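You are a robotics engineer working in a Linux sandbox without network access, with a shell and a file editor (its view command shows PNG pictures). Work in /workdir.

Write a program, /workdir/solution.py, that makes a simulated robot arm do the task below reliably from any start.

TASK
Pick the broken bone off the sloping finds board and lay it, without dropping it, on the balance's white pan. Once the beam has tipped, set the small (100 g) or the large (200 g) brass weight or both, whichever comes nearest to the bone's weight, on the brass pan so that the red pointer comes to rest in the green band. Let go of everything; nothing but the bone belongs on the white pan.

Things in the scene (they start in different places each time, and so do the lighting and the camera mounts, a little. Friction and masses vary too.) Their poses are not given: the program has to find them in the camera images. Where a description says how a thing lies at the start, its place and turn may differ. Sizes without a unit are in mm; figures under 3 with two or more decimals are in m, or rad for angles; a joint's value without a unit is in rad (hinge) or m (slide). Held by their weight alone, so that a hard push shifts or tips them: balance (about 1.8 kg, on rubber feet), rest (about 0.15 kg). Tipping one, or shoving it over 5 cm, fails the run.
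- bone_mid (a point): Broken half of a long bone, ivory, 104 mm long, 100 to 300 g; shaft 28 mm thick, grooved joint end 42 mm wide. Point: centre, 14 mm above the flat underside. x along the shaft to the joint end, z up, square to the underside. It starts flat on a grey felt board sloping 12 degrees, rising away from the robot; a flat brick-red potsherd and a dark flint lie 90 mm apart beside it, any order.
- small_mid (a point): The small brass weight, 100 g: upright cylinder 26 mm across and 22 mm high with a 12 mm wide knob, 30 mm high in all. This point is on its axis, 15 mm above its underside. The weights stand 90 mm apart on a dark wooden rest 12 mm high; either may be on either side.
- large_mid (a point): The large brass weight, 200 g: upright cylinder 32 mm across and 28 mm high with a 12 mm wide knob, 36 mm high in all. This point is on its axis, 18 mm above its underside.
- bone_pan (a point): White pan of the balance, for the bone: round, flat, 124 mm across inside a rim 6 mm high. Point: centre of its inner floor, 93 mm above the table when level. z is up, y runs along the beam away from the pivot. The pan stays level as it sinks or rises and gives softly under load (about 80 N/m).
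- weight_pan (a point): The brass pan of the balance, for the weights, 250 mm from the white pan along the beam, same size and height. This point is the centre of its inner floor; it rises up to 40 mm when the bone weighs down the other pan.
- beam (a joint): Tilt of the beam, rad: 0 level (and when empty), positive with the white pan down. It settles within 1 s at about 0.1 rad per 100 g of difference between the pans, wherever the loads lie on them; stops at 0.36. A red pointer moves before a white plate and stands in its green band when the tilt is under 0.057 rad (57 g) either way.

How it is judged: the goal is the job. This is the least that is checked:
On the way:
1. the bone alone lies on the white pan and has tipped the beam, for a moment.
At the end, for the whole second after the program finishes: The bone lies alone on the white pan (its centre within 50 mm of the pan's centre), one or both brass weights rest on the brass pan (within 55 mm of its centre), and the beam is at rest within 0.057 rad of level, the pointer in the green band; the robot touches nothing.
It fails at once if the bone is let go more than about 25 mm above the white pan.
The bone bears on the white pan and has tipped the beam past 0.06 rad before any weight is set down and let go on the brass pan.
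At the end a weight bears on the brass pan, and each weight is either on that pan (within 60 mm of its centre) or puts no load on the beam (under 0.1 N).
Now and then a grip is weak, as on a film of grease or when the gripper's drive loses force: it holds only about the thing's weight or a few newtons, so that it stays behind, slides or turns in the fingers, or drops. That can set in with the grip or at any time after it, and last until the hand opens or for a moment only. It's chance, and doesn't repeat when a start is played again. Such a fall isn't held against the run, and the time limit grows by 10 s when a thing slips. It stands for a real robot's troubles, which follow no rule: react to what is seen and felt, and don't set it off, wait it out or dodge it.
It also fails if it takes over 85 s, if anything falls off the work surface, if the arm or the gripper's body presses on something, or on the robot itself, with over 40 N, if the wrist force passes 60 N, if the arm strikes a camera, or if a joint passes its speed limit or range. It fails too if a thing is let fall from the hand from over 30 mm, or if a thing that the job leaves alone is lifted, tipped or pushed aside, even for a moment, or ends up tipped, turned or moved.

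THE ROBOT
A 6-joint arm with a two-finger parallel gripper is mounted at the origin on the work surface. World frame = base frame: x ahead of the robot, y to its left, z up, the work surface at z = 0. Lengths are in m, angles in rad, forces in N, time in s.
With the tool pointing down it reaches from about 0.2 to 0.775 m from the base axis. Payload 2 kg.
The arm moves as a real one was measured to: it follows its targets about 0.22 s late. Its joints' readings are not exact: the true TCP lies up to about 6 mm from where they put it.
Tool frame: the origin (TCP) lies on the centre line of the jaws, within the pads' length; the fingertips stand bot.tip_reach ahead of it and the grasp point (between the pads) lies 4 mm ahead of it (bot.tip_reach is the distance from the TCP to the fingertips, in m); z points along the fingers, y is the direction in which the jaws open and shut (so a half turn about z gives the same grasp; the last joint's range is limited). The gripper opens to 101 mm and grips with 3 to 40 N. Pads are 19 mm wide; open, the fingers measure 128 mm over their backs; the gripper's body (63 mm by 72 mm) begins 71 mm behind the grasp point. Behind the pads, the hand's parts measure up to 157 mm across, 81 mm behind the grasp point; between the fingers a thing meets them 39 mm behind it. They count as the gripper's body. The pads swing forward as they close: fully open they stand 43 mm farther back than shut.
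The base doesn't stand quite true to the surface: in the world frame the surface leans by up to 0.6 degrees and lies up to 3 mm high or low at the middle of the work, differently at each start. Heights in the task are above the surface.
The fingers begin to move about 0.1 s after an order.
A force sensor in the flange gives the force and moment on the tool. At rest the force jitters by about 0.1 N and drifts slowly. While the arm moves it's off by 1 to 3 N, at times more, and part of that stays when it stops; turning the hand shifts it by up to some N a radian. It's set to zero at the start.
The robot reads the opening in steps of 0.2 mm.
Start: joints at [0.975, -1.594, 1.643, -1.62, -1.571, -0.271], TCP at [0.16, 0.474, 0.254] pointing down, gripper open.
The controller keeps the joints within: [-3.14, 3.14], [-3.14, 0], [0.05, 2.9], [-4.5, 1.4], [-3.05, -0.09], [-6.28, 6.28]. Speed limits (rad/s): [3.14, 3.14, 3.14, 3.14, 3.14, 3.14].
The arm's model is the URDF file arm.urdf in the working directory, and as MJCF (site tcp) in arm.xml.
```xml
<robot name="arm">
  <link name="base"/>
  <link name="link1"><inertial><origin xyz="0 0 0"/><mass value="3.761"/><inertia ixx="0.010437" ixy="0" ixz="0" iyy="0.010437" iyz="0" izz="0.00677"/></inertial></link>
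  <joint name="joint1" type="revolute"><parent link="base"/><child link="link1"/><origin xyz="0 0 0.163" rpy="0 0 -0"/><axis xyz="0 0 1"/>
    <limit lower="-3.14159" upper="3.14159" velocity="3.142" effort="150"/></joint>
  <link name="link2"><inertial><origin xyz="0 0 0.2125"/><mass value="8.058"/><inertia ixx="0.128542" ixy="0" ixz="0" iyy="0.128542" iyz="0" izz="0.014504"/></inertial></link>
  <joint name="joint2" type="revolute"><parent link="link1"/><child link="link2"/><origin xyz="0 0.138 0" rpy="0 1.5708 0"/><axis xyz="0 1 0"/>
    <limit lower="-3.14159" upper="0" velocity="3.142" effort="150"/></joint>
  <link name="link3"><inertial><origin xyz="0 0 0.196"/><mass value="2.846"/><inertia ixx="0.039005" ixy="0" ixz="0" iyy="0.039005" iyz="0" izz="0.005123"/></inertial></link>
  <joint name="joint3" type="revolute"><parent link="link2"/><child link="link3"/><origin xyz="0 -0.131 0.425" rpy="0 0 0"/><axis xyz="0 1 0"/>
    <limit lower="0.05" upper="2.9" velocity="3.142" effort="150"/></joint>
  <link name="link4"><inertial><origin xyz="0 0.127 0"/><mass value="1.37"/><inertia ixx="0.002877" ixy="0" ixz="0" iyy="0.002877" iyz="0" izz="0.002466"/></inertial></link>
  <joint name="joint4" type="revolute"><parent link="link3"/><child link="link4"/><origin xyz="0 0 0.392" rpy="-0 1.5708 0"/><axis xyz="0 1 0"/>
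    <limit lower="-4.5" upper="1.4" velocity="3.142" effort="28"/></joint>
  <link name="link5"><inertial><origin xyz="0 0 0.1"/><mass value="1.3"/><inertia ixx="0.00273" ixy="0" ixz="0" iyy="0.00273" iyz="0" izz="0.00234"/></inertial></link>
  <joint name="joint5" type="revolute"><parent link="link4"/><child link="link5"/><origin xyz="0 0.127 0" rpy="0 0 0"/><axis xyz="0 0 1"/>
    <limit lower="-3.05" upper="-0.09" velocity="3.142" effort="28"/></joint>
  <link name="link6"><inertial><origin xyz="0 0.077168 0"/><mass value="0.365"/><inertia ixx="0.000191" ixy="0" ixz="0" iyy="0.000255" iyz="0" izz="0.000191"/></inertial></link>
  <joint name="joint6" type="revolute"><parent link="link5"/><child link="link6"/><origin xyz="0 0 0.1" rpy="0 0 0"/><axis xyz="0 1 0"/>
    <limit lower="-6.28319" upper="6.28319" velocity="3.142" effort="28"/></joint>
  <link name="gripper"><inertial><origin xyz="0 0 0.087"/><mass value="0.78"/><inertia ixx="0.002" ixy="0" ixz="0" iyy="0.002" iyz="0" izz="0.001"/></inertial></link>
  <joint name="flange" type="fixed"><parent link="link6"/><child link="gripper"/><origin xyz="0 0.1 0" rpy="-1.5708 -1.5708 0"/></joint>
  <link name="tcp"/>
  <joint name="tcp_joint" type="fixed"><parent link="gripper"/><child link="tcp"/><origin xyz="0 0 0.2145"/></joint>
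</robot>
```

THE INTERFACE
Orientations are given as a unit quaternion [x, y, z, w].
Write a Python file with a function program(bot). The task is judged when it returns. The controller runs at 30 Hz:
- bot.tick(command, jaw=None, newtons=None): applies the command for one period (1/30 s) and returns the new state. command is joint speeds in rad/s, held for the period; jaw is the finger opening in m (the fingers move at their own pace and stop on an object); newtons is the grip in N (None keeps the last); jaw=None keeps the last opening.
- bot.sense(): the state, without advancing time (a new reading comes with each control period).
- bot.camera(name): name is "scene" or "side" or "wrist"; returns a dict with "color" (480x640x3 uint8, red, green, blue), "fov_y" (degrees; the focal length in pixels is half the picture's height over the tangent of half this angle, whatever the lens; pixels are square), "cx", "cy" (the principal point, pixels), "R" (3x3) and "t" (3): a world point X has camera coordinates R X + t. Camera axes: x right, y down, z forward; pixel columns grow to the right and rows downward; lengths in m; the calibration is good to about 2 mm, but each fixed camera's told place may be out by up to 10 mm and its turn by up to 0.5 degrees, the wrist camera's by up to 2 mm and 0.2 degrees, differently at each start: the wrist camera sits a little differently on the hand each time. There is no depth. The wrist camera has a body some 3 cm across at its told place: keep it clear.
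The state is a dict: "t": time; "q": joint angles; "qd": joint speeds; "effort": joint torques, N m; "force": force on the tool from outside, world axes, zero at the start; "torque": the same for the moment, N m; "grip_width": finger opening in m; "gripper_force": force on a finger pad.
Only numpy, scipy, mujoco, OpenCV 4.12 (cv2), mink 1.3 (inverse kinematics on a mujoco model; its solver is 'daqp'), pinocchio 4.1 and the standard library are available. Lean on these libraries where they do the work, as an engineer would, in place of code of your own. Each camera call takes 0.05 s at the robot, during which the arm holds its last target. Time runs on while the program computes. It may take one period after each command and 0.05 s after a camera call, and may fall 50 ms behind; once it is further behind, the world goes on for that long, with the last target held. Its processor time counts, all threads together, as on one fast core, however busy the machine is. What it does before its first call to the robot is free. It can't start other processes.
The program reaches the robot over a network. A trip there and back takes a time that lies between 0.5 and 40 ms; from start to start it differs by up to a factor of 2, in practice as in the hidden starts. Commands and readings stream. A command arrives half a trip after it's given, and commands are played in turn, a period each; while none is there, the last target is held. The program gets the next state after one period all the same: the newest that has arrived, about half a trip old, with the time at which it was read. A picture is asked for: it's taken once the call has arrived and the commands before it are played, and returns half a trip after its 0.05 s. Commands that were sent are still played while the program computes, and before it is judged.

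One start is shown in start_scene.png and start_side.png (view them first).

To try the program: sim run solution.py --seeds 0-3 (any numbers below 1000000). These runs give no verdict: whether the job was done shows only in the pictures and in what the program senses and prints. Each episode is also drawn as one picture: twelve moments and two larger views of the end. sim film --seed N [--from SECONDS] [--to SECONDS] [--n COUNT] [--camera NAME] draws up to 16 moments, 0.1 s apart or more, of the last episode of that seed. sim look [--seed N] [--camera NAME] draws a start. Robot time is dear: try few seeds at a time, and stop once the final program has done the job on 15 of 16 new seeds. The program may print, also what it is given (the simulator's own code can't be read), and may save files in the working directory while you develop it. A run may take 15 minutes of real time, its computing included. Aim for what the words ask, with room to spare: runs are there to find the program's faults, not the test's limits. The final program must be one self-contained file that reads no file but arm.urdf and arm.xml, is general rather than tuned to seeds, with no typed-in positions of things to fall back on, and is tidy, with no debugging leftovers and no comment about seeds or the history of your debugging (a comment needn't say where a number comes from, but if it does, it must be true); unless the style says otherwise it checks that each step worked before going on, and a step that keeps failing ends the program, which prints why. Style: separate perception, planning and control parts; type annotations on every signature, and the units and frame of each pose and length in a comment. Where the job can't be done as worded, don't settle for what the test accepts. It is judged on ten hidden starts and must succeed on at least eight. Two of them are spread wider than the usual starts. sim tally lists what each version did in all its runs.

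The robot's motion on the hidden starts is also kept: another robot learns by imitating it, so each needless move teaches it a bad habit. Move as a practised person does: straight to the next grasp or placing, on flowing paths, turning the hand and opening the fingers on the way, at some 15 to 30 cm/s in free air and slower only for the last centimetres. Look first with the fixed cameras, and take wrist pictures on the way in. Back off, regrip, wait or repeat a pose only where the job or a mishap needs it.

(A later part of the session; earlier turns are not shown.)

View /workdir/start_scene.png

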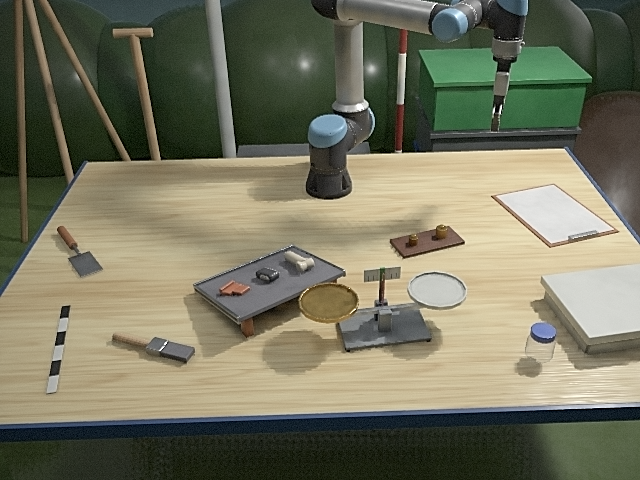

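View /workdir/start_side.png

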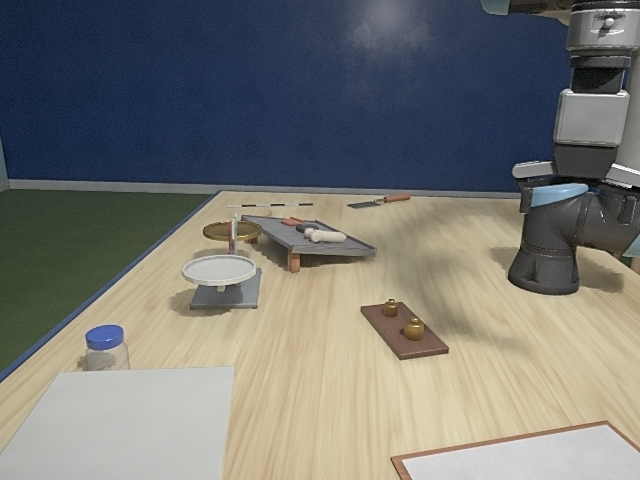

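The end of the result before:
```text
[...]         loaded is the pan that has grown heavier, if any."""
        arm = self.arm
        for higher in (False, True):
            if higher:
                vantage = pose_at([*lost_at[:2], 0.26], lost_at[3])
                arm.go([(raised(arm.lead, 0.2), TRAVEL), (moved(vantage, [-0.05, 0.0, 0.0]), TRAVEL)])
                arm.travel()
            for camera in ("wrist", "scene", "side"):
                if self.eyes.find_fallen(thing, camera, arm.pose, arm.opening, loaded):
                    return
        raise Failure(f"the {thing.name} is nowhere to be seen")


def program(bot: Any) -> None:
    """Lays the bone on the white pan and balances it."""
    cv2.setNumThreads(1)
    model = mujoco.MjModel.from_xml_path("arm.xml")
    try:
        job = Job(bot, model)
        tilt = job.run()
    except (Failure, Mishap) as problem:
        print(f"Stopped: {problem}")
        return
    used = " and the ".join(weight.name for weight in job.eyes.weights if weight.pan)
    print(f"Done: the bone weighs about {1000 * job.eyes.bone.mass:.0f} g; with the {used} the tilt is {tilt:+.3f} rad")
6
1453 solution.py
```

```bash
cd /workdir && wc -l solution.py && sed -n 1,520p solution.py
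```

```bash
cd /workdir && sed -n 520,1000p solution.py
```

```bash
cd /workdir && sed -n 1000,1500p solution.py
```

```text
1453 solution.py
"""Lays the bone on the balance's white pan and balances it with the brass weights.

Lengths are in m, angles in rad, masses in kg, forces in N and times in s.

A pose is [x, y, z, yaw, lean_x, lean_y] in the world frame unless another frame is named: a turn
by yaw about z, followed by a lean about the level rotation vector (lean_x, lean_y).
The hand frame has its origin at the TCP, z from the fingertips to the wrist, y along the jaws'
travel and x towards the wrist camera.
The balance frame has its origin midway between the level pans' floors, z up and y towards the
white pan.
"""
from __future__ import annotations

import copy
from collections import deque
from collections.abc import Callable, Sequence
from dataclasses import dataclass, field
from itertools import product
from typing import Any

import cv2
import mink
import mujoco
import numpy as np
from scipy.spatial.transform import Rotation

Array = np.ndarray
Solid = list[Array]  # convex parts, each given by its vertices (n, 3), m


class Failure(Exception):
    """The job cannot go on."""


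class Mishap(Exception):
    """A step went wrong and can be tried again."""


class Bump(Mishap):
    """The hand has met something in its way."""


# ==================================================================================================
# Geometry
# ==================================================================================================

def pose_at(position: Sequence[float], yaw: float = 0.0) -> Array:
    """Level pose at a position (m) with a yaw (rad)."""
    return np.array([*position[:3], yaw, 0.0, 0.0])


def rotation(pose: Array) -> Array:
    """Rotation matrix of a pose."""
    c, s = np.cos(pose[3]), np.sin(pose[3])
    lean = cv2.Rodrigues(np.array([pose[4], pose[5], 0.0]))[0]
    return lean @ np.array([[c, -s, 0.0], [s, c, 0.0], [0.0, 0.0, 1.0]])


def matrix(pose: Array) -> Array:
    """Homogeneous transform (m) of a pose."""
    return transform(rotation(pose), pose[:3])


def transform(turn: Array, shift: Array) -> Array:
    """Homogeneous transform from a rotation matrix and a shift (m)."""
    return np.vstack([np.c_[turn, shift], [0.0, 0.0, 0.0, 1.0]])


def pose_of(frame: Array) -> Array:
    """Pose of a homogeneous transform (m)."""
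    up = frame[:3, 2]
    lean = np.array([-up[1], up[0], 0.0]) / np.sinc(np.arccos(np.clip(up[2], -1.0, 1.0)) / np.pi)
    level = Rotation.from_rotvec(-lean).as_matrix() @ frame[:3, :3]
    return np.r_[frame[:3, 3], np.arctan2(level[1, 0], level[0, 0]), lean[:2]]


def moved(pose: Array, offset: Sequence[float]) -> Array:
    """A pose shifted by an offset (m) along its own axes."""
    return np.r_[pose[:3] + rotation(pose) @ offset, pose[3:]]


def raised(pose: Array, height: float) -> Array:
    """A pose moved straight up or down to a height (m, world)."""
    return np.r_[pose[:2], height, pose[3:]]


def turned(pose: Array, angles: Sequence[float]) -> list[Array]:
    """A pose turned about its own z axis by each of the angles (rad)."""
    return [pose + pose_at((0.0, 0.0, 0.0), angle) for angle in angles]


def pitched(frame: Array, angle: float) -> Array:
    """A homogeneous transform (m) turned by an angle (rad) about its own y axis."""
    return frame @ matrix(np.array([0.0, 0.0, 0.0, 0.0, 0.0, angle]))


def local(pose: Array, points: Array) -> Array:
    """World points (m) in the frame of a pose."""
    return (points - pose[:3]) @ rotation(pose)


def placed(solid: Solid, pose: Array) -> Solid:
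    """A solid given in its own frame (m), put at a pose."""
    turn = rotation(pose)
    return [part @ turn.T + pose[:3] for part in solid]


def wrapped(angle: float) -> float:
    """An angle (rad) brought between -pi and pi."""
    return (angle + np.pi) % (2 * np.pi) - np.pi


def lathe(axis: int, profile: Sequence[tuple[float, float]], sides: int = 24) -> Array:
    """Vertices of a body of revolution about an axis, from (station, radius) pairs in m."""
    angle = np.linspace(0.0, 2 * np.pi, sides, endpoint=False)
    rings = [np.c_[np.full(sides, at), r * np.cos(angle), r * np.sin(angle)] for at, r in profile]
    return np.roll(np.vstack(rings), axis, axis=1)


def lattice(x: Sequence[float], y: Sequence[float], z: Sequence[float]) -> Array:
    """All points (n, 3) with the given coordinates (m); pairs of them give a box's corners."""
    return np.stack(np.meshgrid(x, y, z, indexing="ij"), axis=-1).reshape(-1, 3)


def disc(radius: float, step: float) -> Array:
    """Level points (n, 3), m, that fill a disc about the origin."""
    line = np.arange(-round(radius / step), round(radius / step) + 1) * step
    points = lattice(line, line, [0.0])
    return points[np.linalg.norm(points, axis=1) <= radius + 1e-9]


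# ==================================================================================================
# Shapes and sizes (m, each in the frame of its own thing)
# ==================================================================================================

REACH = 0.80  # things are sought in front of the robot up to this far from its base

BONE_SOLID = [
    lathe(0, [(-0.0523, 0.0117), (-0.0439, 0.0138), (0.028, 0.0138)]),
    lathe(1, [(0.0, 0.0109), (0.0161, 0.0143), (0.0201, 0.012)]) + [0.0367, 0.0, 0.0007],
    lathe(1, [(0.0, 0.0109), (-0.0161, 0.0143), (-0.0201, 0.012)]) + [0.0367, 0.0, 0.0007],
]
BONE_MASSES = (0.1, 0.3)  # kg, least and most

BOARD_SLOPE = np.radians(12.0)
BOARD_HEIGHT = 0.050  # of the felt's centre above the table
BOARD_HALF = (0.120, 0.149)  # up and across the slope
BOARD_SOLID = [lattice((-BOARD_HALF[0], BOARD_HALF[0]), (-BOARD_HALF[1], BOARD_HALF[1]), (-0.010, 0.005))]
FIND_SPACING, FIND_RADIUS, FIND_HALF_HEIGHT = 0.090, 0.030, 0.012  # the potsherd and the flint

REST_HEIGHT = 0.012
REST_HALF = (0.045, 0.095)
REST_SOLID = [lattice((-REST_HALF[0], REST_HALF[0]), (-REST_HALF[1], REST_HALF[1]), (-REST_HEIGHT, 0.0))]
WEIGHT_SPACING = 0.090
KNOB_RADIUS, KNOB_HEIGHT = 0.006, 0.008

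WHITE, BRASS = 1, -1  # the pans, as sides of the balance frame's y axis
BEAM_ARM = 0.125
BEAM_STOP = 0.36  # rad
BEAM_GAIN = 0.99  # tangent of the tilt per kg of difference between the pans
GREEN_BAND = 0.057  # rad
PAN_HEIGHT, PAN_RIM, PAN_RADIUS = 0.093, 0.006, 0.068
PAN_SOLID = placed([lathe(2, [(-0.003, PAN_RADIUS), (PAN_RIM, PAN_RADIUS)], 16)], pose_at((0, 0, 0), np.pi / 16))
PAN_RIM_POINTS = lathe(2, [(PAN_RIM, r) for r in np.linspace(0.056, 0.0665, 7)] + [(0.0, 0.064), (0.003, 0.064)], 100)
BASE_HEIGHT, BASE_HALF = 0.012, (0.065, 0.100)  # the balance's foot plate

JAW_OPENINGS = (0.0, 0.015, 0.030, 0.045, 0.060, 0.080, 0.101)
PAD_SETBACKS = (0.0, 0.0012, 0.0034, 0.0068, 0.011, 0.021, 0.043)  # behind their place when shut
PAD_HALF_WIDTH = 0.0095


def fingertip(tip_reach: float, opening: float) -> float:
    """How far the fingertips stand ahead of the TCP (m) at a jaw opening (m)."""
    return tip_reach - float(np.interp(opening, JAW_OPENINGS, PAD_SETBACKS))


def hand_solid(tip_reach: float, opening: float) -> Solid:
    """Body, fingers and their links (m, hand frame) at a jaw opening (m)."""
    tip, half = -fingertip(tip_reach, opening), opening / 2
    parts = [np.vstack([lattice((-0.012, 0.012), (-0.020, 0.020), (0.080,)),
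                        lattice((-0.034, 0.034), (-0.034, 0.034), (0.100, 0.130))])]
    for side in (1, -1):
        parts.append(lattice((-0.010, 0.010), (side * half, side * (half + 0.014)), (tip, tip + 0.036)))
        parts.append(np.vstack([
            lattice((-0.011, 0.011), (side * half, side * (half + 0.028)), (tip + 0.039, tip + 0.055)),
            lattice((-0.011, 0.011), (side * 0.005, side * 0.034), (0.090,))]))
    return parts


def board_pose(place: Array) -> Array:
    """Pose of the felt's centre, x up the slope, from [x, y, z, yaw] (m, rad, world)."""
    return np.r_[place[:4], BOARD_SLOPE * np.sin(place[3]), -BOARD_SLOPE * np.cos(place[3])]


def pan_pose(balance: Array, side: int, tilt: float) -> Array:
    """Pose of a pan's floor for a pose of the balance and a tilt of its beam (rad)."""
    return moved(balance, [0.0, side * BEAM_ARM * np.cos(tilt), -side * BEAM_ARM * np.sin(tilt)])


# ==================================================================================================
# Perception: pictures, materials and silhouettes
# ==================================================================================================

LOG_TABLE = np.log(np.arange(256, dtype=np.float32) + 6.0)
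EDGE_TRUST = 0.3  # of one edge point, 1 / pixel squared


class View:
    """A calibrated picture. Its channels are brightness (1 for the table), warmth log(red / blue)
    and yellowness log(green / blue); shadows hardly change the last two."""

    def __init__(self, shot: dict[str, Any]) -> None:
        rgb = shot["color"]
        self.turn, self.shift = np.asarray(shot["R"]), np.asarray(shot["t"])  # world to camera, m
        self.frame = np.linalg.inv(transform(self.turn, self.shift))  # camera to world, m
        self.focal = rgb.shape[0] / 2 / np.tan(np.radians(shot["fov_y"]) / 2)  # pixels
        self.centre = np.array([shot["cx"], shot["cy"]])  # pixels
        self.image = cv2.transform(cv2.LUT(rgb, LOG_TABLE), np.float32([[0, 0, 0], [1, 0, -1], [0, 1, -1]]))
        self.image[..., 0] = cv2.cvtColor(rgb, cv2.COLOR_RGB2GRAY)
        pixels = self.image[::8, ::8].reshape(-1, 3)
        wood = pixels[(pixels[:, 0] > 70) & (pixels[:, 1] > 0.22) & (pixels[:, 1] < 0.5)]
        self.table = np.median(wood if len(wood) else pixels, axis=0)
        self.image[..., 0] /= self.table[0]
        self.clear = np.ones(rgb.shape[:2], np.uint8)

    def project(self, points: Array) -> Array:
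        """Pixels (n, 2) of world points (n, 3), m."""
        seen = points @ self.turn.T + self.shift
        return self.focal * seen[:, :2] / np.maximum(seen[:, 2:], 0.02) + self.centre

    def rays(self, points: Array) -> Array:
        """Directions (n, 3; world) from the camera to world points (n, 3), m."""
        offsets = points - self.frame[:3, 3]
        return offsets / np.linalg.norm(offsets, axis=1, keepdims=True)

    def aimed(self, seen: Array, true: Array) -> View:
        """This picture with the camera's told turn corrected, so that what seemed to be at the
        points seen (n, 3; m, world) lies in the direction of the points true."""
        view, correction = copy.copy(self), Rotation.align_vectors(self.rays(true), self.rays(seen))[0].as_matrix()
        view.frame = transform(correction @ self.frame[:3, :3], self.frame[:3, 3])
        view.turn = view.frame[:3, :3].T
        view.shift = -view.turn @ view.frame[:3, 3]
        return view

    def hide(self, solid: Solid) -> None:
        """Leaves whatever a solid (m, world) covers out of all later matching."""
        for part in solid:
            cv2.fillConvexPoly(self.clear, cv2.convexHull(self.project(part).astype(np.int32)), 0)

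    def keep_changes(self, earlier: View) -> None:
        """Paints as bare table whatever has the same colour as in an earlier picture."""
        change = np.abs(cv2.blur(self.image - earlier.image, (3, 3))[..., 1:]).max(axis=2)
        self.image[cv2.dilate(np.uint8(change > 0.08), np.ones((3, 3))) == 0] = [1.0, *self.table[1:]]

    def detail(self) -> Array:
        """The fine pattern of light and dark, whatever the exposure."""
        light = np.log(self.image[..., 0] + 0.05)
        return np.tanh(10 * (cv2.GaussianBlur(light, (0, 0), 0.7) - cv2.GaussianBlur(light, (0, 0), 2.0)))

    def sample(self, pixels: Array) -> tuple[Array, Array]:
        """Channels at pixels (rows, columns, 2), and whether each is in plain sight."""
        where = pixels.astype(np.float32)
        values = cv2.remap(self.image, where, None, cv2.INTER_LINEAR, borderMode=cv2.BORDER_REPLICATE)
        return values, cv2.remap(self.clear, where, None, cv2.INTER_NEAREST) > 0


Material = Callable[[Array, Array], Array]  # channels and the table's channels to a likeness, 0 to 1
Shape = Callable[[Array], Solid]  # parameters to a solid (m, world)
Target = tuple[View, Shape, Material]


def ramp(value: Array, zero: float, one: float) -> Array:
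    """Goes from 0 to 1 as the value goes from zero to one."""
    return np.clip((value - np.float32(zero)) / np.float32(one - zero), 0.0, 1.0)


def brass(c: Array, table: Array) -> Array:
    """Yellower than the table."""
    return ramp(0.3 * (c[..., 1] - table[1]) + 0.7 * (c[..., 2] - table[2]), 0.02, 0.20)


def lit_brass(c: Array, table: Array) -> Array:
    """Brass that faces up; a weight's side mirrors the dark rest."""
    return ramp(c[..., 2] - table[2], -0.04, 0.10) * ramp(c[..., 0], 0.35, 0.75)


def enamel(c: Array, table: Array) -> Array:
    """Colourless and, unless in shadow, bright."""
    return ramp(c[..., 1], table[1] - 0.05, 0.08) * (0.55 + 0.45 * ramp(c[..., 0], 0.5, 1.0))


def lit_enamel(c: Array, table: Array) -> Array:
    """Colourless and bright, which sets the white pan's edge off from the grey foot plate."""
    return ramp(c[..., 1], table[1] - 0.05, 0.08) * ramp(c[..., 0], 0.35, 0.95)


def felt(c: Array, table: Array) -> Array:
    """Colourless and darker than the table."""
    return ramp(c[..., 1], table[1] - 0.05, 0.03) * ramp(c[..., 0], 1.1, 0.9)


def ivory(c: Array, table: Array) -> Array:
    """Warmer than grey, less warm than the table and, unless in shadow, bright."""
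    between = np.minimum(ramp(c[..., 1], 0.02, 0.12), ramp(c[..., 1], table[1] - 0.05, table[1] - 0.14))
    return between * ramp(c[..., 0], 0.05, 0.65)


def dark_wood(c: Array, table: Array) -> Array:
    """Darker and redder than the table, and no yellower."""
    redder = c[..., 1] - c[..., 2] - (table[1] - table[2])
    return ramp(redder, 0.03, 0.11) * ramp(c[..., 2] - table[2], 0.2, 0.08) * ramp(c[..., 0], 0.95, 0.75)


def silhouette(view: View, solid: Solid, count: int) -> tuple[Array, Array]:
    """Up to count points along the silhouette of a solid (m, world), as blends of its vertices,
    and their outward normals in the picture."""
    hulls, vertices = [], 0
    for part in solid:
        pixels = view.project(part)
        order = cv2.convexHull(pixels.astype(np.float32), returnPoints=False).ravel()
        side = np.roll(pixels[order], -1, axis=0) - pixels[order]
        length = np.linalg.norm(side, axis=1) + 1e-9
        hulls.append((order + vertices, pixels[order], side, length, side[:, ::-1] * [1, -1] / length[:, None]))
        vertices += len(part)
    step = sum(hull[3].sum() for hull in hulls) / count
    blends, normals = [], []
    for index, (order, corner, side, length, normal) in enumerate(hulls):
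        ends = np.cumsum(length)
        along = np.arange(step / 2, ends[-1], step)
        k = np.searchsorted(ends, along)
        share = 1 - (ends[k] - along) / length[k]
        pixels = corner[k] + share[:, None] * side[k]
        outer = np.ones(len(k), bool)
        for _, other_corner, _, _, other_normal in hulls[:index] + hulls[index + 1:]:
            outer &= (pixels @ other_normal.T - (other_corner * other_normal).sum(1)).max(1) > 0.5
        blend = np.zeros((len(k), vertices))
        blend[np.arange(len(k)), order[k]] = 1 - share
        blend[np.arange(len(k)), np.roll(order, -1)[k]] += share
        blends.append(blend[outer])
        normals.append(normal[k][outer])
    return np.vstack(blends), np.vstack(normals)


def match(view: View, solid: Solid, material: Material, shifts: Array, margin: float) -> Array:
    """For each of the shifts (n, 3; m, world) of a solid (m, world), the share of its silhouette
    that has the material a margin (m) inside and not a margin outside."""
    blend, normal = silhouette(view, solid, 40)
    points, outward = blend @ np.vstack(solid), margin * normal @ view.turn[:2]
    probes = np.vstack([points - outward, points + outward]) @ view.turn.T + view.shift
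    seen = np.float32(probes).T[:, None] + np.float32(shifts @ view.turn.T).T[:, :, None]
    scale = np.float32(view.focal) / np.maximum(seen[2], np.float32(0.02))
    values, clear = view.sample(cv2.merge([seen[k] * scale + np.float32(view.centre[k]) for k in (0, 1)]))
    inside, outside = np.hsplit(material(values, view.table), 2)
    clear = np.logical_and(*np.hsplit(clear, 2))
    return (inside * (1 - outside) * clear).sum(1) / (0.5 * clear.sum(1) + 0.5 * len(points))


def search(view: View, solid: Solid, material: Material, poses: Sequence[Array], shifts: Array,
           margin: float) -> tuple[float, Array]:
    """The best match, and its pose, among the poses moved by each of the shifts (m, world)."""
    scores = np.array([match(view, placed(solid, pose), material, shifts, margin) for pose in poses])
    i, j = np.unravel_index(scores.argmax(), scores.shape)
    return float(scores[i, j]), poses[i] + pose_at(shifts[j])


@dataclass
class Edges:
    """Where a shape's silhouette was found in one picture."""
    view: View
    shape: Shape
    blend: Array
    normal: Array
    pixels: Array
    tried: int

    def misfit(self, parameters: Array) -> Array:
        """Distances (pixels) from the edges to the shape's silhouette."""
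        points = self.blend @ np.vstack(self.shape(parameters))
        return ((self.view.project(points) - self.pixels) * self.normal).sum(1)


def find_edges(target: Target, parameters: Array, reach: int) -> Edges:
    """Looks up to reach pixels across the expected silhouette for the end of the material. Colour
    is blurred in the pictures, so the sharpest step close to that end is taken."""
    view, shape, material = target
    solid = shape(parameters)
    blend, normal = silhouette(view, solid, 90)
    pixels = view.project(blend @ np.vstack(solid))
    offsets = np.arange(-reach - 8, reach + 8.25, 0.5)
    values, clear = view.sample(pixels[:, None] + offsets[:, None] * normal[:, None])
    like = cv2.morphologyEx(np.float32(material(values, view.table)), cv2.MORPH_CLOSE, np.ones((1, 13)))
    like = cv2.blur(like, (5, 1))
    ending = np.maximum(like[:, 10:-22] - like[:, 22:-10], 0.0)
    score = ending * np.linalg.norm(values[:, 17:-15] - values[:, 15:-17], axis=2) ** 0.7
    rows, best = np.arange(len(pixels)), score[:, 1:-1].argmax(1) + 1
    before, peak, after = (score[rows, best + k] for k in (-1, 0, 1))
    at = offsets[16 + best] + 0.25 * (after - before) / np.maximum(2 * peak - before - after, 1e-6)
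    clear = clear[:, 10:-10].all(1)
    good = clear & (ending[rows, best] > 0.25) & (peak >= np.maximum(before, after))
    return Edges(view, shape, blend[good], normal[good], (pixels + at[:, None] * normal)[good], int(clear.sum()))


def adjust(edges: Sequence[Edges], start: Array, prior: Array, spread: Array, slack: float) -> Array:
    """One robust Gauss-Newton step towards the edges, for parameters with a prior and its spread
    (0: fixed). Edges more than about slack pixels off count for little."""
    free = np.diag(spread)[spread > 0]
    misfit, *nudged = (np.concatenate([e.misfit(at) for e in edges]) for at in [start, *(start + 0.01 * free)])
    slope = (np.array(nudged) - misfit).T / 0.01
    offset = (start - prior)[spread > 0] / spread[spread > 0]
    move = np.zeros(len(free))
    for _ in range(4):
        weighted = slope.T * (EDGE_TRUST / (1 + ((misfit + slope @ move) / slack) ** 2))
        move = -np.linalg.solve(weighted @ slope + np.eye(len(free)), weighted @ misfit + offset)
    return start + move @ free


@dataclass
class Fit:
    """Fitted parameters, the edges behind them and the share of the silhouette that agrees."""
    parameters: Array
    edges: list[Edges]
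    agreement: float


def fit(targets: Sequence[Target], start: Array, spread: Sequence[float], earlier: Sequence[Edges] = (),
        reaches: Sequence[int] = (6, 3, 2)) -> Fit:
    """Fits shapes to their edges in pictures, together with edges found in earlier pictures; spread
    says how far each parameter may be from its start."""
    parameters, edges = start, []
    for reach in reaches:
        edges = [find_edges(target, parameters, reach) for target in targets]
        parameters = adjust([*edges, *earlier], parameters, start, np.array(spread), 0.4 * reach)
    agreeing = sum(int((np.abs(e.misfit(parameters)) < 1.5).sum()) for e in edges)
    return Fit(parameters, edges, agreeing / max(sum(e.tried for e in edges), 30))


def posed(solid: Solid) -> Shape:
    """The shape of a solid whose parameters are its pose."""
    return lambda pose: placed(solid, pose)


# ==================================================================================================
# Perception: the things on the table
# ==================================================================================================

FOUND = 0.4  # least match and agreement for a thing to count as seen
ALL_ROUND = np.linspace(-np.pi, np.pi, 20, endpoint=False)  # rad
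PAN_MATERIALS = {WHITE: lit_enamel, BRASS: brass}


@dataclass(frozen=True, eq=False)
class Stance:
    """One way in which a thing can rest, in a frame with z up and y along the jaws that grip it."""
    solid: Solid  # m
    seat: float  # m, from the origin down to what it rests on
    grip_x: float = 0.0  # m, where it balances
    upright: bool = False  # it stands on a round base, so its yaw is free


@dataclass(eq=False)
class Thing:
    """Something to pick up."""
    name: str
    material: Material
    stances: list[Stance]  # the first is the one it starts in
    width: float  # m, between the jaws
    mass: float  # kg
    face: Solid | None = None  # m, own frame: a weight's top, which is easier to see than its side
    fallen: bool = False
    bumps: int = 0  # times the hand has run into something on the way to it
    pan: int = 0  # the pan it is on, if any
    pose: Array = field(default_factory=lambda: np.zeros(6))
    stance: Stance = field(init=False)

    def __post_init__(self) -> None:
        self.stance = self.stances[0]

    def solid(self, scale: float = 1.0, pose: Array | None = None) -> Solid:
        """Its shape (m, world), enlarged by a scale, at its own pose or at the given one."""
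        return placed([scale * part for part in self.stance.solid], self.pose if pose is None else pose)


def make_bone() -> Thing:
    """The bone, flat or on the side of its joint end, with the middle of its possible masses."""
    on_side = placed([part[:, [0, 2, 1]] for part in BONE_SOLID], np.array([0, 0, 0, 0, 0, -0.08]))
    stances = [Stance(BONE_SOLID, 0.014, 0.0035), Stance(on_side, 0.017, 0.0035)]
    return Thing("bone", ivory, stances, 0.028, float(np.mean(BONE_MASSES)))


def make_weight(name: str, mass: float, width: float, height: float) -> Thing:
    """A weight, upright or lying, from its mass (kg) and its body's width and height (m)."""
    half, radius = (height + KNOB_HEIGHT) / 2, width / 2
    upright, lying = ([lathe(axis, [(-half, radius), (height - half, radius)]),
                       lathe(axis, [(height - half, KNOB_RADIUS), (half, KNOB_RADIUS)], 12)] for axis in (2, 0))
    stances = [Stance(upright, half, upright=True), Stance(lying, radius, -KNOB_HEIGHT / 2)]
    return Thing(name, brass, stances, width, mass, [lathe(2, [(height - half, radius - 0.0005)])])


@dataclass
class Surface:
    """A flat place on which a thing can come to lie."""
    pose: Array  # of its centre
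    half: tuple[float, float]  # m, along its x and y
    pan: int = 0

    def holds(self, points: Array) -> Array:
        """Whether world points (n, 3), m, are over it."""
        share = np.abs(local(self.pose, points)[:, :2]) / self.half
        return np.linalg.norm(share, 2 if self.pan else np.inf, axis=1) < 1


def within_reach(height: float, step: float) -> tuple[Array, Array]:
    """The middle (m, world) of the table in front of the robot at a height (m), and shifts (m) from
    there that cover what the arm can reach."""
    points = disc(REACH, step)
    points = points[(points[:, 0] > 0.15) & (np.linalg.norm(points, axis=1) > 0.22)]
    middle = points.mean(0)
    return middle + [0.0, 0.0, height], points - middle
```

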